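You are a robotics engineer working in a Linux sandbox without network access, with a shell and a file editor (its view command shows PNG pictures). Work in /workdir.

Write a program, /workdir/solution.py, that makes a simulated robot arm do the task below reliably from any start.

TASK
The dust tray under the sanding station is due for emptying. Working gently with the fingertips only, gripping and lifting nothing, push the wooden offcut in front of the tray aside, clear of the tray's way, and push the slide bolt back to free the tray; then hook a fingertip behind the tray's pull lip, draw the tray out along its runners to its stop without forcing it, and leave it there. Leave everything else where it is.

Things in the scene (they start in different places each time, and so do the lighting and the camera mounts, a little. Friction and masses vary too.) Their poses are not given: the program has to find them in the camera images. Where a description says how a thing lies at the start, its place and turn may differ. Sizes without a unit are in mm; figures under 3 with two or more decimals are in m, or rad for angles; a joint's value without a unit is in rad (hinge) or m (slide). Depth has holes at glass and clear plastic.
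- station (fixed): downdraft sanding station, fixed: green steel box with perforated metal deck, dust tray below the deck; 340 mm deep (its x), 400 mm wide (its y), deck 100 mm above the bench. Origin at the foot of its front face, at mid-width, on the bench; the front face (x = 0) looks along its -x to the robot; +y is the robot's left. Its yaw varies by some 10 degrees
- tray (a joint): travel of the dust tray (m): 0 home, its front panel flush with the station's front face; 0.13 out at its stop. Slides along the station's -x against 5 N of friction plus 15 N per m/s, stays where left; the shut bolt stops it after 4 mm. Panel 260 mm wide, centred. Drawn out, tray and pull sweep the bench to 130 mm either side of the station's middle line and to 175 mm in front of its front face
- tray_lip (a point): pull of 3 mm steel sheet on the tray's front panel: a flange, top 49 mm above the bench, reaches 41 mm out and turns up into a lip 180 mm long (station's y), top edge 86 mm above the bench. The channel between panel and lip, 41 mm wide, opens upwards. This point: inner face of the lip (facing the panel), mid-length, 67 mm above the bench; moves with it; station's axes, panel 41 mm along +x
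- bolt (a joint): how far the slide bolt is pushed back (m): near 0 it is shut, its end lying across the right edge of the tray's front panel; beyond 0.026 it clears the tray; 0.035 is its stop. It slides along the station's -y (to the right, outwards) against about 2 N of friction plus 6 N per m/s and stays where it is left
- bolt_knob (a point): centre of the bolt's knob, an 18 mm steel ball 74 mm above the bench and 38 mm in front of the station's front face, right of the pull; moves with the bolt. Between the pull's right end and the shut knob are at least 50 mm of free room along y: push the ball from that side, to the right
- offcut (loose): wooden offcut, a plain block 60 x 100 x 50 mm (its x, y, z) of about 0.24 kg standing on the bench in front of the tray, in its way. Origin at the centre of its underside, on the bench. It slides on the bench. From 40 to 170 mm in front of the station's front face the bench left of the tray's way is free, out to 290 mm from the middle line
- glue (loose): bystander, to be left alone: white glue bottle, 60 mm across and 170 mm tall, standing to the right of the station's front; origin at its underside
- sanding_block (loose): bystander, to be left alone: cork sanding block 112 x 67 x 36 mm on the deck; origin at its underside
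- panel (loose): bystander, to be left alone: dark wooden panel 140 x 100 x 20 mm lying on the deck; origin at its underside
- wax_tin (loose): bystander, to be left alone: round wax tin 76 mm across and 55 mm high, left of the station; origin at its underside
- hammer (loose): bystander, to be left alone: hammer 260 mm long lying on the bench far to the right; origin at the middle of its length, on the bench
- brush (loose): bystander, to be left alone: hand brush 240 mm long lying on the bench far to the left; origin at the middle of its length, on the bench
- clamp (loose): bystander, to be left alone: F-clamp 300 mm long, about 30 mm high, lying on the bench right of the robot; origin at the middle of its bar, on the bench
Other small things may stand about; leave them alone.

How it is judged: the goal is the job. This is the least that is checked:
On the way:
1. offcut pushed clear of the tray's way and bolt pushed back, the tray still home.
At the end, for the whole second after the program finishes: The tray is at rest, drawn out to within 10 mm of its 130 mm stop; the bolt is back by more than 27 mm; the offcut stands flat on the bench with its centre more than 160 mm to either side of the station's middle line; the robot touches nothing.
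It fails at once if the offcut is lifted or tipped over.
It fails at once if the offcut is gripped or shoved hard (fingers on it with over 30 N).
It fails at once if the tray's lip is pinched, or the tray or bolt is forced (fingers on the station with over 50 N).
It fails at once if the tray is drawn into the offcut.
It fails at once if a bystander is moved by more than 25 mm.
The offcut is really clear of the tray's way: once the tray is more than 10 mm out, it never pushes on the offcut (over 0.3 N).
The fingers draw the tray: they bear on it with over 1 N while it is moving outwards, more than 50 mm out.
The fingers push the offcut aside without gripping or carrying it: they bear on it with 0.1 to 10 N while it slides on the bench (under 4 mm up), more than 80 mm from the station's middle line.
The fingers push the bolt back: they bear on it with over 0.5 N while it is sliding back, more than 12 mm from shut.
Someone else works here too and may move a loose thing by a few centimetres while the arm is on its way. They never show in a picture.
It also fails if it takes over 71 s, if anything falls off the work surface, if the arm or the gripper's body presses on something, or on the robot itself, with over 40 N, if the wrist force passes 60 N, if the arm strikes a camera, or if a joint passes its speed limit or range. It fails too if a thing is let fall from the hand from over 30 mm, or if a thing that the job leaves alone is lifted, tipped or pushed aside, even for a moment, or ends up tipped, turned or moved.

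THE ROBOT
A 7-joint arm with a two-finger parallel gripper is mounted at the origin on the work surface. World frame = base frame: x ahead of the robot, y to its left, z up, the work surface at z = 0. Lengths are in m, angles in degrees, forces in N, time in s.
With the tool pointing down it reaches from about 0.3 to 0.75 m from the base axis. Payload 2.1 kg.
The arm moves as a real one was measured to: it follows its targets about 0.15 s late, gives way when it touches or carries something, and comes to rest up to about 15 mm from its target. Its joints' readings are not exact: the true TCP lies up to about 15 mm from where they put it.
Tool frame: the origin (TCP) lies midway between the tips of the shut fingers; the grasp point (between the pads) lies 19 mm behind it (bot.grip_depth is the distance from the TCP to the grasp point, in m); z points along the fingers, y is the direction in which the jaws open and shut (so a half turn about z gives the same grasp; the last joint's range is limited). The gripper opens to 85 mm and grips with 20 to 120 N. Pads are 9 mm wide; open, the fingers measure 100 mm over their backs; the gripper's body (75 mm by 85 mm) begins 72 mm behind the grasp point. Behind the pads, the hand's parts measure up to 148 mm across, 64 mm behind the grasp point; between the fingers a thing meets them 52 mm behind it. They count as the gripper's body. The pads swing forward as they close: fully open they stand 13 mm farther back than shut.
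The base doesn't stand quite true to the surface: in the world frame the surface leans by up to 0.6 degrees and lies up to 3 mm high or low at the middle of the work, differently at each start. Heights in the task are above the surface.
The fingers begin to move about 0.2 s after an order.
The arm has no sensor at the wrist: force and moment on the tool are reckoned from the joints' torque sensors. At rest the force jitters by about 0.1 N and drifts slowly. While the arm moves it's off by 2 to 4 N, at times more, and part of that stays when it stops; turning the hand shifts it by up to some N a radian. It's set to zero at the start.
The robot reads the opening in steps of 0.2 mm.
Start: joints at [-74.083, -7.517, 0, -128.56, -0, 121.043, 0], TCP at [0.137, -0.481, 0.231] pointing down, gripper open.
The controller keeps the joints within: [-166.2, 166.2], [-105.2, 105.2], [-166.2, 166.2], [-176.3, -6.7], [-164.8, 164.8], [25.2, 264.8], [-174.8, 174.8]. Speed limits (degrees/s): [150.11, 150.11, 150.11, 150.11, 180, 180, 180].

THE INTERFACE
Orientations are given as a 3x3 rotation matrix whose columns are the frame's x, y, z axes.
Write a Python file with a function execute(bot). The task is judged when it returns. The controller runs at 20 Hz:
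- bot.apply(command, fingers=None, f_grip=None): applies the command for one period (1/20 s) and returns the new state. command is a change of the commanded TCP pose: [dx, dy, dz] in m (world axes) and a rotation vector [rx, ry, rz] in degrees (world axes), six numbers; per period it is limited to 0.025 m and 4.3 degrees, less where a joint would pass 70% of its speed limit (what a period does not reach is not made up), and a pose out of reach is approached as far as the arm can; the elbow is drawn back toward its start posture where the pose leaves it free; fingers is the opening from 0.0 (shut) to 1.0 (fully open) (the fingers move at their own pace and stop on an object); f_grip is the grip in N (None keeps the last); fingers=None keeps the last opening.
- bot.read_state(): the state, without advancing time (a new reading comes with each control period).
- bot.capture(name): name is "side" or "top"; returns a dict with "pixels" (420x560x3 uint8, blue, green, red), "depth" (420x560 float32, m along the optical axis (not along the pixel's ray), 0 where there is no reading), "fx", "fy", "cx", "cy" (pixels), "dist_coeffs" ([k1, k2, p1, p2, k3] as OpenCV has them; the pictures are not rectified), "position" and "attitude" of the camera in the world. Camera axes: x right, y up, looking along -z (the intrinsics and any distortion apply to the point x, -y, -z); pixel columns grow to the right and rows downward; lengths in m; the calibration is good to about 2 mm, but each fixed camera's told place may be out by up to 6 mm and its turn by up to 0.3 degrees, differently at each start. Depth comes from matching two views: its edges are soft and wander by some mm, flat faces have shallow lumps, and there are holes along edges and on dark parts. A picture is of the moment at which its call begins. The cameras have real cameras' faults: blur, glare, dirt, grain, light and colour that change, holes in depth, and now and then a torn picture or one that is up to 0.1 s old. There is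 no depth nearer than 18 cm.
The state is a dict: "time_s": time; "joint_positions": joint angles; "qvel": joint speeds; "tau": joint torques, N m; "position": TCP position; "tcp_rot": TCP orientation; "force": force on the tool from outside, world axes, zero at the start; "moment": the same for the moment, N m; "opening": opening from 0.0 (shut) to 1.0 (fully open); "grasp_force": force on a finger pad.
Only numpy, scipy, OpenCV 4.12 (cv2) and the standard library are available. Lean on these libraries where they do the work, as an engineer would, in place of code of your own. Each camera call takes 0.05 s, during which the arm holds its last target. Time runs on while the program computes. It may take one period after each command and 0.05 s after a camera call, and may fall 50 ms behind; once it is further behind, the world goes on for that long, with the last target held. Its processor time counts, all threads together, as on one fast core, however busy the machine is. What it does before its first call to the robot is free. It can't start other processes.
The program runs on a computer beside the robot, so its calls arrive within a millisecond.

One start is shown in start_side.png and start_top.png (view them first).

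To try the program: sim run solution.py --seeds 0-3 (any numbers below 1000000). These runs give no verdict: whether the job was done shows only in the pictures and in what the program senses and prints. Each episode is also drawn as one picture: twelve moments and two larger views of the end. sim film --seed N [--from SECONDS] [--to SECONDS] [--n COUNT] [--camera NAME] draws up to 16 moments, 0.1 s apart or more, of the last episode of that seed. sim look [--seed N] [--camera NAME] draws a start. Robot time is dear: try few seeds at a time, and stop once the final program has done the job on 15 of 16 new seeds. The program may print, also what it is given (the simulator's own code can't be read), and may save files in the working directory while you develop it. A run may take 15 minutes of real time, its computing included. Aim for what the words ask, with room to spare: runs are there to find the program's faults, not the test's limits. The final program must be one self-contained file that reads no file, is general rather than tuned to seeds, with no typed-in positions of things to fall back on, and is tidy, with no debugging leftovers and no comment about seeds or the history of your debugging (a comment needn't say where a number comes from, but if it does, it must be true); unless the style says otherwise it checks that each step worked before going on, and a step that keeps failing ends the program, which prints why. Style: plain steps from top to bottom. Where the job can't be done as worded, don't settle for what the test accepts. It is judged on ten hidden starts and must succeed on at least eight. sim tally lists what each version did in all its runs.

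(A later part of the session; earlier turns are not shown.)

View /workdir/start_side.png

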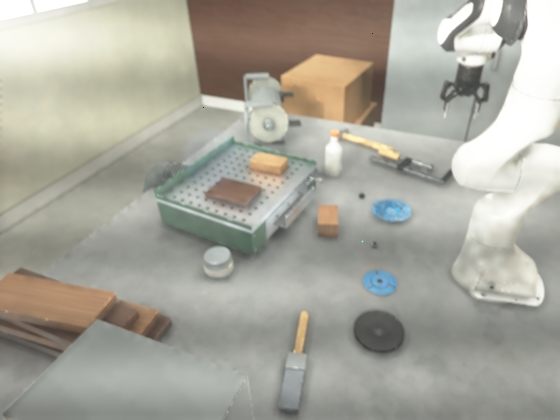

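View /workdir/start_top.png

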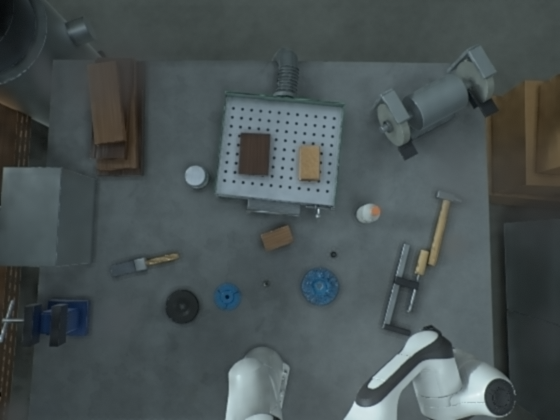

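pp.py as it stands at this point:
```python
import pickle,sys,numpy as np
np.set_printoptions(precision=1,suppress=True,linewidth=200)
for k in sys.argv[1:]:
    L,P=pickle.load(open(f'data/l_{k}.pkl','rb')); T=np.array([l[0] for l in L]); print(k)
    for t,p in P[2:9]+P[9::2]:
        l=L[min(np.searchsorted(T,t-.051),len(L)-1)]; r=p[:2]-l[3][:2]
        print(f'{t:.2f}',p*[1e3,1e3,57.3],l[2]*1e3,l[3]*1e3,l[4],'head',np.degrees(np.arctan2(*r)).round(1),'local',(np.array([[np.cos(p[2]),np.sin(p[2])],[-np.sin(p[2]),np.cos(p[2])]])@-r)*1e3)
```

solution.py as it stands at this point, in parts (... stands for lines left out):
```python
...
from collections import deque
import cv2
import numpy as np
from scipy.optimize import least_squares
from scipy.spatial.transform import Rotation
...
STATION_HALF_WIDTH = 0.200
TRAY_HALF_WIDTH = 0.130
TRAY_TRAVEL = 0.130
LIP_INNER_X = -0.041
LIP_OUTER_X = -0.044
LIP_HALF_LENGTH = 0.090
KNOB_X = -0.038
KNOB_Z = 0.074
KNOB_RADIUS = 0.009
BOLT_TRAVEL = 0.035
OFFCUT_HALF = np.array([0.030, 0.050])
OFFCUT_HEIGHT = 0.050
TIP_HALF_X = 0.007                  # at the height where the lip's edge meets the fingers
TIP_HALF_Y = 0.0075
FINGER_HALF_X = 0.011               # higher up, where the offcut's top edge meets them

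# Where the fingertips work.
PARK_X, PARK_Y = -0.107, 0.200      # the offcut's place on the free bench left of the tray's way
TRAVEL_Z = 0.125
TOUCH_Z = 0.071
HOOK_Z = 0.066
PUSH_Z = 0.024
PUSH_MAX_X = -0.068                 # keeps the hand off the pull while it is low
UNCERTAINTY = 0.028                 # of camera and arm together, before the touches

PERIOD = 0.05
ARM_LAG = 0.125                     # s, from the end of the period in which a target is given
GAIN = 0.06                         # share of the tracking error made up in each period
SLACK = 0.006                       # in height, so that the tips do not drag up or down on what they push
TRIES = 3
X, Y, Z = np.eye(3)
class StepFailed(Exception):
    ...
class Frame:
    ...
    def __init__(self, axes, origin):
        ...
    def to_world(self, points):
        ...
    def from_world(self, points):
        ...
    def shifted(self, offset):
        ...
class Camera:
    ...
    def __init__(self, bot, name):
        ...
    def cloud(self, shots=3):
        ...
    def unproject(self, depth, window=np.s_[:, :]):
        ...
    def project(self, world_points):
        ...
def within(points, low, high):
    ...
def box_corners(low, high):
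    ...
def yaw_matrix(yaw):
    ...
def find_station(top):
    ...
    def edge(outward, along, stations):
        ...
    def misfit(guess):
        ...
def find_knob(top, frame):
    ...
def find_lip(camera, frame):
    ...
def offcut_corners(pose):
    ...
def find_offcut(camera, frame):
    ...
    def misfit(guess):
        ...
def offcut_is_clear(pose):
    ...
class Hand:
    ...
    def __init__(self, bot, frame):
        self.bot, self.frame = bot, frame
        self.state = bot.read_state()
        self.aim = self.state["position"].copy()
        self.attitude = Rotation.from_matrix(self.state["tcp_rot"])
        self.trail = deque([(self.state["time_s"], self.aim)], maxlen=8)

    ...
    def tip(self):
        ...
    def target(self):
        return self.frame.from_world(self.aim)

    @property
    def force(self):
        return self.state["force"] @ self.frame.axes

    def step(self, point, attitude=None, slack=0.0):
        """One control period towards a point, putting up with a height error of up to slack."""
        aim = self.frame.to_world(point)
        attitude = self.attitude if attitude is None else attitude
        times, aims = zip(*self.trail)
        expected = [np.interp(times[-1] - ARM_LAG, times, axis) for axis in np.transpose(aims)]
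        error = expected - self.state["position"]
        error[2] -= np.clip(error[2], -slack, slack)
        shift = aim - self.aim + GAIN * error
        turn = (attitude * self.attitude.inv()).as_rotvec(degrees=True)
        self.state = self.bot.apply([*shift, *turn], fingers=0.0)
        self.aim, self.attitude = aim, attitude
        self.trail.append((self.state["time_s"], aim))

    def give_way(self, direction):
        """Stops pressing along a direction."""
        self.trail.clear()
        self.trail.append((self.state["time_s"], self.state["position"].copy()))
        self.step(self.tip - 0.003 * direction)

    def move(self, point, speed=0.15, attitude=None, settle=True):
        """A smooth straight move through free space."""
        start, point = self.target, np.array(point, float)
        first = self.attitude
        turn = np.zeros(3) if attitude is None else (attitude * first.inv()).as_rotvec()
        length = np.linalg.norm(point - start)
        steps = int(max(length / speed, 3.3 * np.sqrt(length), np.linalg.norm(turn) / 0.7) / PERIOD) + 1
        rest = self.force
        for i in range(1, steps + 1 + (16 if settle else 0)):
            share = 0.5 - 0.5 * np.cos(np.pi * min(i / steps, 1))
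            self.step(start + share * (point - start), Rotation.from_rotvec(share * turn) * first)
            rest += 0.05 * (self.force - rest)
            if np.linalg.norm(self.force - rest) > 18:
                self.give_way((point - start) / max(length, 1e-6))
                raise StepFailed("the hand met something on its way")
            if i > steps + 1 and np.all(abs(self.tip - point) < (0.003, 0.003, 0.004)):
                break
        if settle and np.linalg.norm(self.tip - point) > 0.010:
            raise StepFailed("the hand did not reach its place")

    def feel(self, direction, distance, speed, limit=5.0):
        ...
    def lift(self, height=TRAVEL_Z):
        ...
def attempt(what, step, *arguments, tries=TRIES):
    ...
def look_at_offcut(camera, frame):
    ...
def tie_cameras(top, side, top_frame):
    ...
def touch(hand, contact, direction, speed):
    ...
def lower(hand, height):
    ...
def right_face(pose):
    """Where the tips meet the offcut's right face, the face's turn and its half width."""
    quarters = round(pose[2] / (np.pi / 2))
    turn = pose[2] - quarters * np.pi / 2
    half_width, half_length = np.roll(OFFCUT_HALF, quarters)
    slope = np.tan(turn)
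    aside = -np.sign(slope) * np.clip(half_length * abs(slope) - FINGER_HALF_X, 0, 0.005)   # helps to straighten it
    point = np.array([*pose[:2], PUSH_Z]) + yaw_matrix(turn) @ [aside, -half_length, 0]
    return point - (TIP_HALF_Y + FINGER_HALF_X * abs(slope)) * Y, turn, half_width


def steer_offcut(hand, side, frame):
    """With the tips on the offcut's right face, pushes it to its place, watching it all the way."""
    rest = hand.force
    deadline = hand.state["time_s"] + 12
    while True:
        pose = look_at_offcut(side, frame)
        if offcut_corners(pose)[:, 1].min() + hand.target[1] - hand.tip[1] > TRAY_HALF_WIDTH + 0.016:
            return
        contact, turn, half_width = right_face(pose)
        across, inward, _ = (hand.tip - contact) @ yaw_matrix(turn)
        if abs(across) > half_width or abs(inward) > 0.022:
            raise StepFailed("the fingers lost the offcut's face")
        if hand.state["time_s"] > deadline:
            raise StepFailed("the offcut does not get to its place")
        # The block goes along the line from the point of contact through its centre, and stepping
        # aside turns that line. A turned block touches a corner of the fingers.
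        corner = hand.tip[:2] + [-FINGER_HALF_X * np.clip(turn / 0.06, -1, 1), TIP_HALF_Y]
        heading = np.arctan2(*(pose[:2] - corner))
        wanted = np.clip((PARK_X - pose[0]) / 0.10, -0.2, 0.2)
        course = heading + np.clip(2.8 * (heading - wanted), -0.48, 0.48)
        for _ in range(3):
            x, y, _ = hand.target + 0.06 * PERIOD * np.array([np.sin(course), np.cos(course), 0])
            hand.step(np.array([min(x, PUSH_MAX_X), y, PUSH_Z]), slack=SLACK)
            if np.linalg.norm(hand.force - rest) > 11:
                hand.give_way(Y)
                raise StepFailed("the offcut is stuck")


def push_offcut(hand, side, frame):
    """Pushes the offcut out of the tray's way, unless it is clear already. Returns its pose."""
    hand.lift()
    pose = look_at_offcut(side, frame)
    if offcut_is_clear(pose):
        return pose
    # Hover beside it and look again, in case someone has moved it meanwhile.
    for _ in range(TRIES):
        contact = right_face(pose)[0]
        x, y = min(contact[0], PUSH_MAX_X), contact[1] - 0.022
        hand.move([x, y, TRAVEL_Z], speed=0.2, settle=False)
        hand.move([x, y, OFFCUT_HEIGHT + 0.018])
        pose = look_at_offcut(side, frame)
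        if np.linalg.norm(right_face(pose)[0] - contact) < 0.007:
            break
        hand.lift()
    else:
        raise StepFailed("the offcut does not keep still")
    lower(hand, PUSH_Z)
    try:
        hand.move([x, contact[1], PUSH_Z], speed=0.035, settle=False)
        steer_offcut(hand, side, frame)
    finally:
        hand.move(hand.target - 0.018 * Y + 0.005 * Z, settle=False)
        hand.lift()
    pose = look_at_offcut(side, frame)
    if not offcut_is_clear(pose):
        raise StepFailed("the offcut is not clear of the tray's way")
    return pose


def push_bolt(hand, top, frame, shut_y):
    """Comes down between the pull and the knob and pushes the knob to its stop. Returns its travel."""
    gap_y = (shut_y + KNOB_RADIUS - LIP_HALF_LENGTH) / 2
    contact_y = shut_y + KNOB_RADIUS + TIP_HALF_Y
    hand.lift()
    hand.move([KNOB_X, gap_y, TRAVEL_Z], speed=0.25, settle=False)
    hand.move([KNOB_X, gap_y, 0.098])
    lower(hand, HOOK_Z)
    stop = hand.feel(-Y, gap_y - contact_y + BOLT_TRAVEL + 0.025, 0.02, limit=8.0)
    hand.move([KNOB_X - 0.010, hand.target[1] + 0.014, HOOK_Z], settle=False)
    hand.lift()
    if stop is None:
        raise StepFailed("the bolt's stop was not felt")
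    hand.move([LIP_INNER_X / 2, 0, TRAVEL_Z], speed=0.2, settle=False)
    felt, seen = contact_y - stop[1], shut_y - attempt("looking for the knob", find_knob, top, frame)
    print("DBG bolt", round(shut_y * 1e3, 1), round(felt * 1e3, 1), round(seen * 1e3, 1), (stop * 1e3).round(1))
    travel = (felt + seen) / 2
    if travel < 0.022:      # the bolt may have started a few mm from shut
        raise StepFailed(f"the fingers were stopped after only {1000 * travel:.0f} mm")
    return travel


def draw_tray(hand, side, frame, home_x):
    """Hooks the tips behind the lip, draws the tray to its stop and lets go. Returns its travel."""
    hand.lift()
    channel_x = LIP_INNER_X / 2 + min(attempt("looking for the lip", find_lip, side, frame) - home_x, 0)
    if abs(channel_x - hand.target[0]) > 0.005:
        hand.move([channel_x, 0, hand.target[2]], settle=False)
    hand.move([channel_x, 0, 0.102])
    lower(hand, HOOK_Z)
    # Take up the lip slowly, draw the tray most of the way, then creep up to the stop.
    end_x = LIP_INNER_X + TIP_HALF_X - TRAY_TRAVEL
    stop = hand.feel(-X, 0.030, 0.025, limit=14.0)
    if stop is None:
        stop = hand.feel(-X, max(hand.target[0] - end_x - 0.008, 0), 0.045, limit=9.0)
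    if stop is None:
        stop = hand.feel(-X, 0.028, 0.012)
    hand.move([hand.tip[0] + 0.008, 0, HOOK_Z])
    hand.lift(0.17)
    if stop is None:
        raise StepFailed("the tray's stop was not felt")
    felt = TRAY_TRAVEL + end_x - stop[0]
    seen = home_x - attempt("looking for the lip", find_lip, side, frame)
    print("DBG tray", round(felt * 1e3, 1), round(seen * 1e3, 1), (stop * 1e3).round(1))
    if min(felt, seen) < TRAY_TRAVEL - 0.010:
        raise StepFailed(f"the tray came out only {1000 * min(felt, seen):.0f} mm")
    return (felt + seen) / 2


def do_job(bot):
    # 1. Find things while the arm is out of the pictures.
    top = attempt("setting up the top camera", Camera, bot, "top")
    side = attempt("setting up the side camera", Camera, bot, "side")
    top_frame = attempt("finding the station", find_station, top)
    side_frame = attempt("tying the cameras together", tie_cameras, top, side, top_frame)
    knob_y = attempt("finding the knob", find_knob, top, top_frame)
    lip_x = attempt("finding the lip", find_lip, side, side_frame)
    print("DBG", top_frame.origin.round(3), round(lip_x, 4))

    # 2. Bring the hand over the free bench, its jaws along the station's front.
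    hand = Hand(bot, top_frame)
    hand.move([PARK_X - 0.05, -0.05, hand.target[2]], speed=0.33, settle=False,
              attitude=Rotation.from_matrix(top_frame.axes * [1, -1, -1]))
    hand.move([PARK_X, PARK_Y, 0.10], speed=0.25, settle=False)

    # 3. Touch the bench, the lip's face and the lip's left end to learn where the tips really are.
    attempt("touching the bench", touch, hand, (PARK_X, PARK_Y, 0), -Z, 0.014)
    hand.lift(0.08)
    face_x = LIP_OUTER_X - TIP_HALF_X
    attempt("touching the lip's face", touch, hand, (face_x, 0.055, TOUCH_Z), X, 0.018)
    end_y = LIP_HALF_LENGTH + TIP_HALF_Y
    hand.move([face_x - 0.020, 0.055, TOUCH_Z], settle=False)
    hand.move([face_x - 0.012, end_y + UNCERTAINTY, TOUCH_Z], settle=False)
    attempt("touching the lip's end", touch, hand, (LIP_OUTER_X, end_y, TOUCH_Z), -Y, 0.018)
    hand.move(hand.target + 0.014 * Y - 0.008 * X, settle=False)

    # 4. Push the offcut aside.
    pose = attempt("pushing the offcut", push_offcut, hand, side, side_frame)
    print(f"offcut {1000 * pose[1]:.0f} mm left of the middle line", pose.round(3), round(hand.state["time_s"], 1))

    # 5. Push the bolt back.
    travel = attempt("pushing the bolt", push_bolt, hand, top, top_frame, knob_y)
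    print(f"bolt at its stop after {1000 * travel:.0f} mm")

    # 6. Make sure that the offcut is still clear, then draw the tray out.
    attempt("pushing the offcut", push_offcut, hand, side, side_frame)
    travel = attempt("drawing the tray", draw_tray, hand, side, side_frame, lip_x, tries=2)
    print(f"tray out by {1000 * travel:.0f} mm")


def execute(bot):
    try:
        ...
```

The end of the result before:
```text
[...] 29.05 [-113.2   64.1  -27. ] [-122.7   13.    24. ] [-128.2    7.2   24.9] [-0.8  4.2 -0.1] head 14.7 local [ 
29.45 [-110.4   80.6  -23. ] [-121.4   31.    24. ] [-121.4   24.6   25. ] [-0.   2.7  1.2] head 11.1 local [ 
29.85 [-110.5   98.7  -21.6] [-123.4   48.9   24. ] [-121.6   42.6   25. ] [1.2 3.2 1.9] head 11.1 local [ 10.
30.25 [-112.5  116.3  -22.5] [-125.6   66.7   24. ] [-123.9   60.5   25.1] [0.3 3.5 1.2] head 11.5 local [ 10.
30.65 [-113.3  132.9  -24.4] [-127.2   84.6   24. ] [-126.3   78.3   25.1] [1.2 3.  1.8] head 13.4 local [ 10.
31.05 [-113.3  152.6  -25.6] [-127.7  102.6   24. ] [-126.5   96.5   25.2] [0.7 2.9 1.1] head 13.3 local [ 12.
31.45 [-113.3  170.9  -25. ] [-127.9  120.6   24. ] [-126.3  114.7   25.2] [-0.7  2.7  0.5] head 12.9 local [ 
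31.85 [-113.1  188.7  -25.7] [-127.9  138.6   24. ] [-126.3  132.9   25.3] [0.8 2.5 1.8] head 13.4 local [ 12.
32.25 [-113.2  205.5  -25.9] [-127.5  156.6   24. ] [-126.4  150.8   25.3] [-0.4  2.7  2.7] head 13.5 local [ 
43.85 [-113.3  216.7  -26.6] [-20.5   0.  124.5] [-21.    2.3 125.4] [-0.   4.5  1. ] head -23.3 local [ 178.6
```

```bash
cd /workdir; python3 - <<'E'
s=open('solution.py').read()
def rep(a,b):
    global s
    assert s.count(a)==1,a
    s=s.replace(a,b)
rep("PUSH_Z = 0.024","PUSH_Z = 0.029")
rep("FINGER_HALF_X = 0.011","FINGER_HALF_X = 0.010")
rep("turn / 0.06","turn / 0.11")
rep("2.8 * (heading","2.5 * (heading")
rep("PARK_X, PARK_Y = -0.107,","PARK_X, PARK_Y = -0.109,")
rep('''    lower(hand, HOOK_Z)
    # Take up''','''    lower(hand, HOOK_Z)
    if not offcut_is_clear(look_at_offcut(side, frame)):
        push_offcut(hand, side, frame)
        raise StepFailed("the offcut was in the way again and had to be pushed")
    # Take up''')
rep('''    # 6. Make sure that the offcut is still clear, then draw the tray out.
    attempt("pushing the offcut", push_offcut, hand, side, side_frame)
''','''    # 6. Draw the tray out.
''')
open('solution.py','w').write(s)
E
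cat solution.py tail.py > dev.py
cat > inj.py <<'E'

_look=look_at_offcut; _n={'push':0,'steer':0}
def look_at_offcut(c,f):
    p=_look(c,f); who=sys._getframe(1).f_code.co_name
    if who=='push_offcut':
        _n['push']+=1
        if _n['push']==1: return p+[-.025,.025,.2]
    if who=='steer_offcut':
        _n['steer']+=1
        if _n['steer']==10: return p+[.04,0,0]
    return p
E
cat dev.py inj.py > dev2.py; (sim run dev2.py --seeds 108;  sim run dev.py --seeds 120) | tee o.txt; python3 pp.py $(awk '/ log /{print $2}' o.txt) | awk '$1>19' | cut -c1-110
```

```text
seed 108: ran (59.5 s)
  peaks (forces smoothed over 0.04 s; joint_speed as a share of its limit): {'wrist_N': 14.47, 'joint_speed': 0.19}
  printed:
    DBG [ 0.678 -0.076  0.   ] -0.0409
    DBG touch [-1.7 -0.8  9.9] 8.9
    DBG touch [7.4 0.1 0.4] 14.1
    DBG touch [ 3.3 -0.1 -4.7] 17.9
    pushing the offcut: the fingers lost the offcut's face
    offcut 208 mm left of the middle line [-0.121  0.208 -0.528] 38.0
    DBG bolt -152.2 36.3 34.6 [ -37.2 -172.1   65.7]
    bolt at its stop after 35 mm
    DBG tray 128.6 129.8 [-162.6   -0.    60.9]
    tray out by 129 mm
    log 19860191
seed 108 drawn, picture: /workdir/pics/film_51_108.png
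1 run
seed 120: ran (51.8 s)
  peaks (forces smoothed over 0.04 s; joint_speed as a share of its limit): {'wrist_N': 13.19, 'joint_speed': 0.23}
  printed:
    DBG [ 0.695 -0.052 -0.001] -0.042
    DBG touch [-1.8 -0.5  5.2] 9.3
    DBG touch [8.9 0.  0.6] 14.3
    DBG touch [ 3.6  0.9 -2.8] 18.2
    offcut 200 mm left of the middle line [-0.161  0.2    0.027] 30.6
    DBG bolt -152.2 35.9 34.3 [ -37.  -171.5   65.5]
    bolt at its stop after 35 mm
    DBG tray 128.7 128.6 [-1.627e+02 -1.000e-01  5.970e+01]
    tray out by 129 mm
    log 20049811
seed 120 drawn, picture: /workdir/pics/film_52_120.png
1 run
19860191
19.20 [-132.1   -4.5   -2.5] [-48.7 114.5 125. ] [-48.  114.9 123.5] [-0.6 -1.2 -1. ] head -144.8 local [ 78.8
21.85 [-132.8   -2.9   -3.2] [-149.3  -60.    68. ] [-152.2  -59.9   65.5] [-2.2 -1.5 -0.2] head 18.8 local [-
24.30 [-132.8   -2.9   -3.2] [-135.6  -82.8   68. ] [-138.2  -82.7   65.1] [-2.1 -2.7 -0. ] head 3.8 local [ -
26.40 [-132.8   -3.9   -3.1] [-135.6  -60.8   29. ] [-132.1  -64.2   27.4] [-0.5 -2.4 -0.4] head -0.6 local [ 
26.80 [-133.6    0.7   -4.5] [-145.6  -45.9   29. ] [-133.5  -55.9   26.8] [-0.1 -4.   3.5] head -0.1 local [ 
27.20 [-141.3   19.   -10.8] [-156.1  -31.3   29. ] [-146.7  -38.    26.6] [ 1.5 -3.3  2. ] head 5.4 local [  
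27.60 [-146.3   34.9  -19.8] [-165.3  -15.8   29. ] [-159.5  -22.1   26.3] [-0.7 -3.7  1.1] head 13.0 local [ 
28.00 [-149.1   50.6  -26.3] [-168.     1.8   29. ] [-167.8   -4.5   26.2] [-0.8 -4.8  0.7] head 18.7 local [ 
29.75 [-146.6   69.4  -28.2] [-166.8   -7.3  125. ] [-165.8   -6.   124.9] [-0.6 -1.6 -1.8] head 14.3 local [ 
33.30 [-146.9   68.8  -27.8] [-165.8   10.1   29. ] [-164.6    7.5   27.7] [-0.3 -2.2 -0.9] head 16.1 local [ 
33.70 [-146.4   75.   -29.9] [-165.6   28.1   29. ] [-163.9   18.7   27.7] [-1.  -4.2 -0.7] head 17.3 local [ 
34.10 [-143.6   93.5  -30.6] [-164.4   46.1   29. ] [-163.2   38.7   27.7] [-1.5 -4.3 -0.5] head 19.7 local [ 
34.50 [-142.4  112.   -34. ] [-160.5   63.6   29. ] [-163.1   57.1   27.7] [-1.1 -4.2 -1.1] head 20.7 local [ 
34.90 [-137.8  129.2  -34.3] [-154.9   80.8   29. ] [-158.9   74.9   29.4] [-1.8 -3.2 -0.9] head 21.3 local [ 
35.30 [-132.5  146.3  -30.2] [-149.8   98.    29. ] [-150.8   91.8   29.3] [-3.2 -3.9  0.5] head 18.5 local [ 
35.70 [-129.2  164.5  -28.8] [-148.1  115.9   29. ] [-146.5  109.5   29.3] [-1.1 -4.7 -0.6] head 17.5 local [ 
36.10 [-126.8  180.6  -32.9] [-146.6  133.8   29. ] [-145.6  127.6   29.3] [-2.  -3.3 -0.2] head 19.6 local [ 
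36.50 [-123.4  198.8  -31.1] [-141.9  151.2   29. ] [-142.4  145.4   29.3] [-3.  -3.4 -0.2] head 19.6 local [ 
50.95 [-121.2  208.1  -30.4] [-20.5  -0.   66. ] [-21.1  -0.3  69.4] [-2.1 -1.3  1.3] head -25.6 local [ 191.8
20049811
19.50 [-120.4    2.    29.3] [-48.4 114.5 125. ] [-46.9 113.9 123.6] [-1.4 -1.4 -0.4] head -146.7 local [118.9
22.15 [-120.6    2.5   30.1] [-100.3  -79.1   68. ] [-103.   -78.7   65.7] [-1.9 -0.6  0.6] head -12.2 local [
24.25 [-120.5    1.8   29.3] [-100.3  -57.1   29. ] [-96.6 -59.8  27.7] [-1.6 -3.8  0.1] head -21.2 local [ -9
24.45 [-120.5    1.9   30. ] [-106.3  -50.4   29. ] [-96.2 -56.6  27.5] [-2.1 -2.5  0.1] head -22.6 local [ -8
24.85 [-125.5   10.2   26.2] [-118.3  -37.    29. ] [-106.1  -44.    24.1] [ 0.  -2.5  0.2] head -19.7 local [
25.25 [-134.8   27.2   17.7] [-129.2  -22.7   29. ] [-121.3  -28.5   24. ] [ 0.7 -2.3  0.5] head -13.6 local [
25.65 [-140.3   43.5   10.9] [-138.1   -7.1   29. ] [-133.   -12.6   24. ] [-0.  -2.8  0.8] head -7.4 local [ 
26.05 [-143.6   60.2    6.3] [-141.5   10.5   29. ] [-140.7    4.7   24.3] [-0.8 -3.2 -0.4] head -3.0 local [ 
26.45 [-144.8   78.4    5. ] [-142.6   28.4   29. ] [-141.7   23.1   24.6] [-0.4 -2.6  0.5] head -3.2 local [ 
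26.85 [-145.6   96.3    5.1] [-144.3   46.3   29. ] [-143.9   40.6   24.7] [-0.2 -2.3  0.7] head -1.7 local [ 
27.25 [-147.3  113.3    4.4] [-145.8   64.2   29. ] [-145.1   58.5   24.7] [-0.7 -3.3 -0.3] head -2.4 local [ 
27.65 [-148.7  128.9    4.4] [-148.    82.1   29. ] [-147.3   76.1   24.8] [-1.6 -3.1  0.1] head -1.4 local [ 
28.05 [-151.2  148.3    4.2] [-150.  100.   29.] [-149.1   94.    24.8] [-1.5 -3.8  0.2] head -2.3 local [ -1.
28.45 [-153.8  165.3    3.3] [-153.1  117.7   29. ] [-151.8  111.7   25. ] [-1.5 -2.4  0.5] head -2.1 local [ 
28.85 [-157.4  182.5    2.6] [-158.  135.   29.] [-155.8  129.1   25.1] [ 0.2 -2.2  0.5] head -1.7 local [ -0.
30.60 [-160.9  199.6    1.5] [-160.7  125.6  125. ] [-159.6  123.6  125.3] [-1.5 -0.9 -0.9] head -1.0 local [
```

```bash
cd /workdir; cat > ps3.py <<'E'
import numpy as np, itertools
from scipy.optimize import differential_evolution
np.set_printoptions(suppress=True,linewidth=200)
C=np.array(list(itertools.product([-30,-20,-10,-3,3,10,20,30],[-136,-112],[-60,48],[-5,0,5],[-4,4])),float).T
def sim(p,W=10,rho=31,seed=0,mode='hand'):
    rng=np.random.default_rng(seed)
    smax,look,wmax,K,steer,park,dead,mix=p
    th=np.radians(C[0]); x=C[1].copy(); y=C[2].copy(); bias=C[3]; yb=np.radians(C[4])
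    s=-np.sign(th)*np.clip(50*abs(np.tan(th))-10,0,smax)
    tx=x+np.cos(th)*s+50*np.sin(th)+bias; ty=y+np.sin(th)*s-50*np.cos(th)-(W+abs(bias))*abs(np.tan(th))-1; gx=tx.copy()
    lo=np.zeros_like(x); hi=lo-999; edge=lo.copy(); ph=lo.copy(); I=lo.copy(); cm=tx.copy(); lead=lo.copy()
    for n in range(380):
        on=y<200
        if n%9==0:
            t=th+yb+rng.normal(0,.02,th.shape); w=np.clip((park-x)/look,-wmax,wmax)
            if mode=='hand':
                h=np.arctan2(x-(tx-bias),y-ty+7); e=(-t*mix+h*(1-mix))-w; e=e-np.clip(e,-dead,dead); co=h+np.clip(K*e,-steer,steer); pw=-w
            else:
                h=np.arctan2(x-(tx-bias-10*np.clip(t/.11,-1,1)),y-ty); co=h+np.clip(2.5*(h-w),-.48,.48); pw=0*w
        ph+=np.clip(pw-ph,-.007,.007)*on
        gx=np.minimum(gx+np.sin(co)*on,-68+bias); I+=.02*(gx-tx-7*np.sin(co))*on; cm=np.clip(cm,gx+I-3,gx+I+3)
        vx=(cm-tx)/7*on; vy=np.cos(co)*on; tx+=vx; ty+=vy
        for it in range(3):
          for sg in ((-1,1) if n%2 else (1,-1)):
            c,s=np.cos(th),np.sin(th); dx,dy=tx+sg*W*np.cos(ph)-x,ty+sg*W*np.sin(ph)-y; rx,ry=c*dx+s*dy,-s*dx+c*dy; pen=np.maximum(ry+50,0)
            edge=np.maximum(edge,abs(rx)*(pen>0)); a,b,d=1+ry*ry/rho**2,-rx*ry/rho**2,1+rx*rx/rho**2
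            u=np.clip((c*vx+s*vy)/np.maximum(-s*vx+c*vy,1e-3),-3,3)*pen; det=a*d-b*b; fx,fy=(d*u-b*pen)/det,(a*pen-b*u)/det
            x+=c*fx-s*fy; y+=s*fx+c*fy; th+=(-ry*fx+rx*fy)/rho**2
        e=30*abs(np.cos(th))+50*abs(np.sin(th)); lo=np.minimum(lo,(x-e)*(y>170)); hi=np.maximum(hi,x+e)
    return lo,hi,edge,x,np.degrees(th)
def cost(p):
    lo,hi,edge,x,th=sim(p); return (np.maximum(-152-lo,0)**2).mean()+(np.maximum(hi+62,0)**2).mean()+5*(np.maximum(edge-22,0)**2).mean()
def show(p,mode='hand'):
    for W,rho in((10,31),(7,31),(10,45)):
        lo,hi,edge,x,th=sim(p,W,rho,1,mode); print(mode,np.round(p,2),W,rho,'lo',lo.min().round(),np.percentile(lo,10).round(),'hi',hi.max().round(),np.percentile(hi,90).round(),'edge',edge.max().round(),'x',x.mean().round(),x.std().round(),'yaw',abs(th).max().round())
if __name__=='__main__':
    show((5,100,.2,0,0,-109,0,0),'old')
    r=differential_evolution(cost,[(0,9),(30,200),(.1,.35),(.3,3),(.2,.5),(-120,-100),(0,.15),(0,1)],popsize=6,maxiter=25,workers=4,updating='deferred',polish=False,seed=1)
    show(r.x); show((5,80,.25,1.2,.45,-109,0,0)); show((5,80,.25,1.2,.45,-109,0,1));show((0,80,.25,1.5,.45,-109,0,.5))
E
OMP_NUM_THREADS=1 python3 ps3.py
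```

```text
old [   5.   100.     0.2    0.     0.  -109.     0.     0. ] 10 31 lo -235.0 -182.0 hi -39.0 -56.0 edge 23.0 x -114.0 16.0 yaw 29.0
old [   5.   100.     0.2    0.     0.  -109.     0.     0. ] 7 31 lo -200.0 -179.0 hi -37.0 -50.0 edge 19.0 x -111.0 18.0 yaw 25.0
old [   5.   100.     0.2    0.     0.  -109.     0.     0. ] 10 45 lo -231.0 -192.0 hi -31.0 -49.0 edge 22.0 x -116.0 22.0 yaw 28.0
hand [   4.91   46.58    0.33    1.78    0.5  -107.64    0.15    0.72] 10 31 lo -175.0 -159.0 hi -53.0 -61.0 edge 23.0 x -109.0 5.0 yaw 18.0
hand [   4.91   46.58    0.33    1.78    0.5  -107.64    0.15    0.72] 7 31 lo -183.0 -160.0 hi -47.0 -57.0 edge 20.0 x -107.0 7.0 yaw 18.0
hand [   4.91   46.58    0.33    1.78    0.5  -107.64    0.15    0.72] 10 45 lo -199.0 -164.0 hi -41.0 -55.0 edge 23.0 x -109.0 9.0 yaw 19.0
hand [   5.     80.      0.25    1.2     0.45 -109.      0.      0.  ] 10 31 lo -189.0 -172.0 hi -44.0 -59.0 edge 23.0 x -113.0 11.0 yaw 17.0
hand [   5.     80.      0.25    1.2     0.45 -109.      0.      0.  ] 7 31 lo -187.0 -170.0 hi -48.0 -59.0 edge 19.0 x -112.0 10.0 yaw 17.0
hand [   5.     80.      0.25    1.2     0.45 -109.      0.      0.  ] 10 45 lo -195.0 -172.0 hi -48.0 -59.0 edge 23.0 x -114.0 11.0 yaw 16.0
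hand [   5.     80.      0.25    1.2     0.45 -109.      0.      1.  ] 10 31 lo -182.0 -165.0 hi -52.0 -61.0 edge 24.0 x -112.0 8.0 yaw 14.0
hand [   5.     80.      0.25    1.2     0.45 -109.      0.      1.  ] 7 31 lo -190.0 -165.0 hi -51.0 -60.0 edge 20.0 x -112.0 9.0 yaw 16.0
hand [   5.     80.      0.25    1.2     0.45 -109.      0.      1.  ] 10 45 lo -200.0 -170.0 hi -48.0 -61.0 edge 24.0 x -113.0 10.0 yaw 16.0
hand [   0.     80.      0.25    1.5     0.45 -109.      0.      0.5 ] 10 31 lo -195.0 -167.0 hi -55.0 -61.0 edge 19.0 x -114.0 8.0 yaw 15.0
hand [   0.     80.      0.25    1.5     0.45 -109.      0.      0.5 ] 7 31 lo -201.0 -168.0 hi -48.0 -61.0 edge 15.0 x -113.0 10.0 yaw 16.0
hand [   0.     80.      0.25    1.5     0.45 -109.      0.      0.5 ] 10 45 lo -211.0 -180.0 hi -38.0 -61.0 edge 18.0 x -115.0 13.0 yaw 16.0
```

```bash
cd /workdir; python3 -c "
from ps3 import *
show((4,55,.28,1.8,.48,-108,.1,1))"
python3 - <<'E'
s=open('solution.py').read()
def rep(a,b):
    global s
    assert s.count(a)==1,a
    s=s.replace(a,b)
rep('''        self.attitude = Rotation.from_matrix(self.state["tcp_rot"])
''','''        x, y, _ = self.state["tcp_rot"][:, 0] @ frame.axes
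        self.yaw = np.arctan2(y, x)     # 0 with the jaws along the station's front
''')
rep("def step(self, point, attitude=None, slack=0.0):","def step(self, point, yaw=None, slack=0.0):")
rep("        attitude = self.attitude if attitude is None else attitude\n","        yaw = self.yaw if yaw is None else yaw\n")
rep('''        turn = (attitude * self.attitude.inv()).as_rotvec(degrees=True)
        self.state = self.bot.apply([*shift, *turn], fingers=0.0)
        self.aim, self.attitude = aim, attitude
''','''        self.state = self.bot.apply([*shift, 0, 0, np.degrees(yaw - self.yaw)], fingers=0.0)
        self.aim, self.yaw = aim, yaw
''')
rep('''    def move(self, point, speed=0.15, attitude=None, settle=True):
        """A smooth straight move through free space."""
        start, point = self.target, np.array(point, float)
        first = self.attitude
        turn = np.zeros(3) if attitude is None else (attitude * first.inv()).as_rotvec()
''','''    def move(self, point, speed=0.15, settle=True):
        """A smooth straight move through free space, which also squares the jaws to the station."""
        start, start_yaw, point = self.target, self.yaw, np.array(point, float)
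''')
rep("np.linalg.norm(turn) / 0.7","abs(start_yaw) / 0.7")
rep("Rotation.from_rotvec(share * turn) * first)","(1 - share) * start_yaw)")
rep(''', speed=0.33, settle=False,
              attitude=Rotation.from_matrix(top_frame.axes * [1, -1, -1]))''',", speed=0.33, settle=False)")
a=s.index("        # The block goes along the line"); b=s.index("            if np.linalg.norm(hand.force - rest) > 11")
s=s[:a]+'''        # The block lines up with the flat back of the fingers, so the hand turns to face the way it
        # should go. While the block is far out of line, stepping aside brings it round sooner.
        wanted = np.clip((pose[0] - PARK_X) / 0.055, -0.28, 0.28)
        out_of_line = turn - wanted - np.clip(turn - wanted, -0.1, 0.1)
        x, y = pose[:2] - hand.tip[:2]
        course = np.arctan2(-x, y) + np.clip(1.8 * out_of_line, -0.48, 0.48)
        for _ in range(3):
            x, y, _ = hand.target + 0.06 * PERIOD * yaw_matrix(course)[:, 1]
            yaw = hand.yaw + np.clip(wanted - hand.yaw, -0.02, 0.02)
            hand.step(np.array([min(x, PUSH_MAX_X), y, PUSH_Z]), yaw, SLACK)
'''+s[b:]
rep("0, 0.005)   # helps","0, 0.004)   # helps")
rep("PARK_X, PARK_Y = -0.109,","PARK_X, PARK_Y = -0.108,")
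rep("hand.target - 0.018 * Y + 0.005 * Z","hand.target - 0.022 * Y + 0.005 * Z")
open('solution.py','w').write(s)
E
cat solution.py tail.py > dev.py; sim run dev.py --seeds 120,108,6,110 | tee o.txt; python3 pp.py $(awk '/ log /{print $2}' o.txt) | awk '$1>22' | cut -c1-110
```

```text
hand [   4.     55.      0.28    1.8     0.48 -108.      0.1     1.  ] 10 31 lo -181.0 -160.0 hi -59.0 -61.0 edge 22.0 x -110.0 5.0 yaw 16.0
hand [   4.     55.      0.28    1.8     0.48 -108.      0.1     1.  ] 7 31 lo -188.0 -161.0 hi -52.0 -60.0 edge 19.0 x -109.0 7.0 yaw 17.0
hand [   4.     55.      0.28    1.8     0.48 -108.      0.1     1.  ] 10 45 lo -202.0 -167.0 hi -45.0 -61.0 edge 22.0 x -111.0 9.0 yaw 17.0
seed 120: ran (52.25 s)
  peaks (forces smoothed over 0.04 s; joint_speed as a share of its limit): {'wrist_N': 13.82, 'joint_speed': 0.25}
  printed:
    DBG [ 0.695 -0.052 -0.001] -0.042
    DBG touch [-1.8 -0.5  5.2] 9.3
    DBG touch [8.9 0.1 0.7] 14.3
    DBG touch [ 3.7  1.1 -2.6] 18.1
    offcut 206 mm left of the middle line [-0.119  0.206 -0.186] 30.9
    DBG bolt -152.2 36.0 34.5 [ -36.9 -171.7   65.6]
    bolt at its stop after 35 mm
    DBG tray 128.8 129.2 [-162.8   -0.2   59.7]
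    tray out by 129 mm
    log 20468717
seed 108: ran (51.7 s)
  peaks (forces smoothed over 0.04 s; joint_speed as a share of its limit): {'wrist_N': 15.02, 'joint_speed': 0.19}
  printed:
    DBG [ 0.678 -0.076  0.   ] -0.0409
    DBG touch [-1.7 -0.8  9.9] 8.9
    DBG touch [7.3 0.1 0.3] 14.1
    DBG touch [ 3.3 -0.2 -4.8] 17.9
    offcut 208 mm left of the middle line [-0.116  0.208 -0.177] 30.4
    DBG bolt -152.2 36.0 34.3 [ -37.1 -171.7   65.7]
    bolt at its stop after 35 mm
    DBG tray 128.7 129.3 [-1.627e+02  1.000e-01  6.090e+01]
    tray out by 129 mm
    log 20455440
seed 6: ran (50.75 s)
  peaks (forces smoothed over 0.04 s; joint_speed as a share of its limit): {'wrist_N': 14.02, 'joint_speed': 0.28}
  printed:
    DBG [ 0.539  0.064 -0.001] -0.0457
    DBG touch [-1.2 -1.1 10.2] 9.0
    DBG touch [6.7 0.3 3.4] 13.9
    DBG touch [ 0.9  0.2 -4.6] 17.7
    offcut 205 mm left of the middle line [-0.107  0.205 -0.041] 29.6
    DBG bolt -157.4 31.6 27.6 [ -39.  -172.4   64.7]
    bolt at its stop after 30 mm
    DBG tray 130.2 130.7 [-164.2   -1.3   62.6]
    tray out by 130 mm
    log 20450092
seed 110: ran (54.7 s)
  peaks (forces smoothed over 0.04 s; joint_speed as a share of its limit): {'wrist_N': 13.06, 'joint_speed': 0.27}
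  printed:
    DBG [0.617 0.058 0.   ] -0.0393
    DBG touch [-1.7 -1.1  7.5] 9.2
    DBG touch [21.4  0.2  1.7] 15.4
    DBG touch [ 0.4 -5.9 -4.4] 19.6
    offcut 208 mm left of the middle line [-0.128  0.208 -0.186] 33.5
    DBG bolt -154.1 34.5 34.0 [ -37.8 -172.1   65.8]
    bolt at its stop after 34 mm
    DBG tray 129.1 129.2 [-163.1   -0.8   61.9]
    tray out by 129 mm
    log 20473183
seed 6 drawn, picture: /workdir/pics/film_56_6.png
seed 108 drawn, picture: /workdir/pics/film_56_108.png
seed 110 drawn, picture: /workdir/pics/film_56_110.png
seed 120 drawn, picture: /workdir/pics/film_56_120.png
4 run
20468717
22.15 [-120.6    2.5   30.1] [-98.9 -78.5  68. ] [-101.4  -78.    66.4] [-1.9 -0.6  0.3] head -13.5 local [-23
24.25 [-120.5    1.8   29.3] [-98.9 -56.5  29. ] [-95.3 -59.2  27.8] [-1.6 -3.7  0.1] head -22.5 local [ -7.9 
24.45 [-120.5    1.9   30. ] [-105.8  -50.7   29. ] [-94.8 -56.1  27.6] [-2.  -2.4  0.1] head -23.9 local [ -6
24.85 [-125.3    9.7   26.3] [-119.6  -39.2   29. ] [-105.7  -44.7   24. ] [ 0.3 -2.2  0.2] head -19.8 local [
25.25 [-135.    25.    16.8] [-132.4  -26.5   29. ] [-123.6  -32.5   23.9] [ 0.8 -1.9  0.7] head -11.2 local [
25.65 [-141.2   39.4    9.6] [-143.2  -12.2   29. ] [-137.4  -18.5   23.9] [ 0.4 -2.4  0.8] head -3.7 local [ 
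26.05 [-144.8   54.1    2.9] [-152.     3.5   29. ] [-148.3   -3.5   24. ] [-0.  -2.7 -0.4] head 3.5 local [ -
26.45 [-147.4   70.4   -5.1] [-156.5   20.9   29. ] [-155.9   14.    24.3] [ 0.1 -2.4  0.4] head 8.5 local [ -
26.85 [-145.9   87.3   -7.8] [-155.9   38.8   29. ] [-157.4   32.9   24.7] [-0.4 -2.1  0.6] head 12.0 local [ 
27.25 [-143.1  104.9  -10.8] [-153.1   56.6   29. ] [-155.8   51.3   24.9] [-0.9 -3.1 -0.5] head 13.4 local [ 
27.65 [-140.9  121.2  -11.8] [-148.7   74.1   29. ] [-154.2   69.    25.4] [-2.  -2.9 -0.2] head 14.3 local [ 
28.05 [-137.3  137.4  -11.8] [-144.2   91.5   29. ] [-150.3   86.5   28. ] [-2.1 -3.4 -1. ] head 14.3 local [ 
28.45 [-132.3  154.4  -11.4] [-139.7  108.9   29. ] [-144.3  103.6   30. ] [-2.5 -2.1  0.3] head 13.3 local [ 
28.85 [-127.4  171.6   -9.1] [-136.   126.5   29. ] [-137.4  120.6   30. ] [-0.8 -1.9  0.5] head 11.1 local [ 
29.25 [-122.7  188.    -9.6] [-133.1  144.3   29. ] [-133.3  138.3   29.8] [-0.8 -2.7  0.2] head 12.1 local [ 
31.00 [-118.5  205.7  -10.6] [-131.2  131.1  125. ] [-129.7  129.4  124.1] [-1.  -1.6 -1.1] head 8.3 local [  
20455440
24.05 [-132.7   -4.    -3. ] [-134.2  -61.9   29. ] [-130.9  -64.9   27.3] [-1.4 -3.1 -0.3] head -1.7 local [ 
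24.25 [-132.8   -3.8   -3.1] [-136.5  -53.2   29. ] [-130.4  -61.6   27.2] [-1.1 -5.1 -0.4] head -2.4 local [ 
24.65 [-133.7   10.8   -2. ] [-141.8  -36.    29. ] [-132.7  -43.7   26.7] [-0.5 -3.3  2.8] head -1.1 local [ 
25.05 [-136.7   31.    -9.7] [-144.9  -18.4   29. ] [-141.   -25.4   26.7] [ 0.4 -3.2  1.6] head 4.4 local [  
25.45 [-135.    48.2  -12.5] [-143.2   -0.5   29. ] [-142.9   -7.7   26.7] [-0.7 -3.2  1.3] head 8.0 local [  
25.85 [-133.5   65.6  -12.5] [-140.7   17.3   29. ] [-141.3    9.8   26.8] [-1.6 -3.9  2. ] head 8.0 local [  
26.25 [-132.4   84.1  -13.1] [-138.2   35.2   29. ] [-140.    28.8   26.8] [-2.7 -3.5  1.7] head 7.8 local [  
26.65 [-131.2   99.7  -12.4] [-135.6   53.    29. ] [-139.3   47.2   26.9] [-1.2 -3.4  0.2] head 8.8 local [  
27.05 [-130.4  119.7  -13. ] [-132.8   70.8   29. ] [-138.1   65.6   27.7] [-1.3 -3.9 -0.7] head 8.1 local [  
27.45 [-126.2  137.   -13.2] [-130.3   88.6   29. ] [-134.6   83.3   29.4] [-1.2 -3.2 -1.4] head 8.9 local [  
27.85 [-122.2  153.6  -12.3] [-127.6  106.4   29. ] [-129.3  101.    29.6] [-1.3 -3.6 -0. ] head 7.7 local [  
28.25 [-118.6  172.3  -12.9] [-125.2  124.2   29. ] [-125.5  118.6   29.6] [-1.1 -3.4 -0.9] head 7.3 local [  
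28.65 [-116.4  189.9  -11.4] [-123.   142.1   29. ] [-122.2  136.4   29.6] [-1.7 -3.8  0.8] head 6.2 local [  
30.40 [-116.4  208.3  -10.2] [-122.  129.  125.] [-120.9  127.3  124.1] [-0.4 -1.3 -1.6] head 3.2 local [  9.8
20450092
23.75 [-124.1   18.8   10.3] [-115.6  -39.2   29. ] [-116.1  -43.3   27.3] [-4.8 -2.9  0.6] head -7.3 local [ 
23.95 [-124.    18.9    9.9] [-120.7  -31.8   29. ] [-116.2  -39.9   27.4] [-4.9 -4.2 -1.4] head -7.5 local [ 
24.35 [-125.4   31.4    5.8] [-131.  -17.   29.] [-121.1  -23.7   26.1] [-2.7 -3.5  1.5] head -4.5 local [ -1.
24.75 [-127.4   46.7   -5. ] [-138.9   -0.9   29. ] [-132.8   -8.    26.1] [-3.9 -3.5  2.7] head 5.6 local [ -
25.15 [-127.8   62.7  -11. ] [-138.6   17.    29. ] [-139.1    9.8   26.2] [-3.4 -2.6  1.5] head 12.0 local [ 
25.55 [-126.4   77.7  -14.8] [-134.6   34.5   29. ] [-140.7   26.9   27.2] [-4.8 -2.8 -0.8] head 15.8 local [ 
25.95 [-120.3   94.5  -15.5] [-129.7   51.9   29. ] [-134.2   45.    29.9] [-5.4 -3.   0.4] head 15.7 local [ 
26.35 [-113.3  116.3  -15.6] [-124.3   69.    29. ] [-127.    64.6   29.6] [-5.5 -3.3  0.4] head 14.8 local [ 
26.75 [-109.8  134.3  -10.9] [-117.5   85.7   29. ] [-119.1   81.8   29.4] [-4.7 -2.7  1.2] head 10.1 local [ 
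27.15 [-106.9  152.2   -6.9] [-113.   103.1   29. ] [-112.3   99.3   29. ] [-5.5 -3.5  0.6] head 5.8 local [  
27.55 [-105.8  169.8   -5.2] [-110.2  120.9   29. ] [-108.8  116.6   28.8] [-4.1 -3.  -0.3] head 3.2 local [  
27.95 [-106.2  186.9   -3.3] [-108.5  138.8   29. ] [-107.3  133.5   28.7] [-5.3 -3.8  1.4] head 1.2 local [  
29.70 [-107.2  204.6   -2.3] [-108.4  125.8  125. ] [-108.4  122.8  124.6] [-5.1 -1.1 -1.5] head 0.9 local [  
20473183
23.75 [-113.7  -58.3  -24.9] [-129.7 -141.    68. ] [-132.1 -141.    65. ] [-0.4  5.1  1.6] head 12.5 local [ 
25.85 [-113.8  -59.   -24.7] [-129.7 -119.    29. ] [-127.3 -122.3   27.2] [ 0.8  4.2 -0.9] head 12.1 local [ 
26.05 [-113.8  -59.2  -23.9] [-124.5 -111.7   29. ] [-126.8 -118.9   27.2] [-0.4  3.5  0.2] head 12.3 local [ 
26.45 [-112.4  -49.3  -17.1] [-114.6  -96.6   29. ] [-120.3 -102.8   29.6] [ 0.5  3.  -0.9] head 8.4 local [  
26.85 [-110.3  -33.3   -8.2] [-109.4  -79.4   29. ] [-109.9  -86.5   29.8] [0.2 3.6 0.3] head -0.4 local [  8.
27.25 [-113.2  -15.7   -2.8] [-110.2  -61.5   29. ] [-107.2  -67.9   29.5] [0.9 3.4 0.7] head -6.6 local [  8.
27.65 [-115.7    1.9    0.1] [-112.5  -43.6   29. ] [-106.9  -49.8   29.5] [1.3 2.7 0.2] head -9.7 local [  8.
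28.05 [-117.7   18.9    0.1] [-117.2  -26.3   29. ] [-110.8  -32.1   27.3] [1.6 1.6 0.9] head -7.7 local [  6.
28.45 [-120.2   36.3   -2.4] [-122.    -8.9   29. ] [-115.1  -15.3   26.9] [3.1 2.4 3.6] head -5.6 local [  7.
28.85 [-124.4   55.4   -6.4] [-126.1    8.6   29. ] [-122.9    2.6   26.8] [1.3 1.3 3.1] head -1.7 local [  7.
29.25 [-125.7   72.1   -9.4] [-128.3   26.5   29. ] [-127.5   20.4   26.8] [1.3 1.7 2.8] head 2.0 local [  6.7
29.65 [-128.5   90.5   -9.7] [-128.    44.5   29. ] [-130.3   38.4   26.8] [1.5 2.4 2.4] head 2.0 local [  7.1
30.05 [-130.9  108.2  -10.7] [-127.4   62.5   29. ] [-133.2   56.2   27.1] [0.9 2.5 0.5] head 2.5 local [  7.5
30.45 [-130.   126.1  -10.6] [-126.7   80.5   29. ] [-131.8   74.    29.5] [ 1.6  2.7 -0.3] head 2.0 local [  
30.85 [-127.9  145.    -8. ] [-126.5   98.4   29. ] [-127.9   92.2   29.6] [0.9 1.8 0.5] head 0.1 local [  7.3
31.25 [-127.9  163.4   -7.3] [-128.1  116.4   29. ] [-126.9  110.3   29.6] [0.7 2.2 0.4] head -1.0 local [  7.
31.65 [-127.8  178.9   -8.3] [-129.8  134.3   29. ] [-128.5  128.3   29.5] [1.  1.9 0.3] head 0.7 local [  6.7
32.05 [-127.8  197.1   -9.6] [-130.2  152.3   29. ] [-129.1  146.5   29.4] [0.1 2.6 0.8] head 1.4 local [  7.2
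46.20 [-128.4  208.2  -10.2] [-20.5  -0.   66. ] [-21.   -0.4  69.4] [0.6 6.  1.5] head -27.2 local [ 142.5 -1
```

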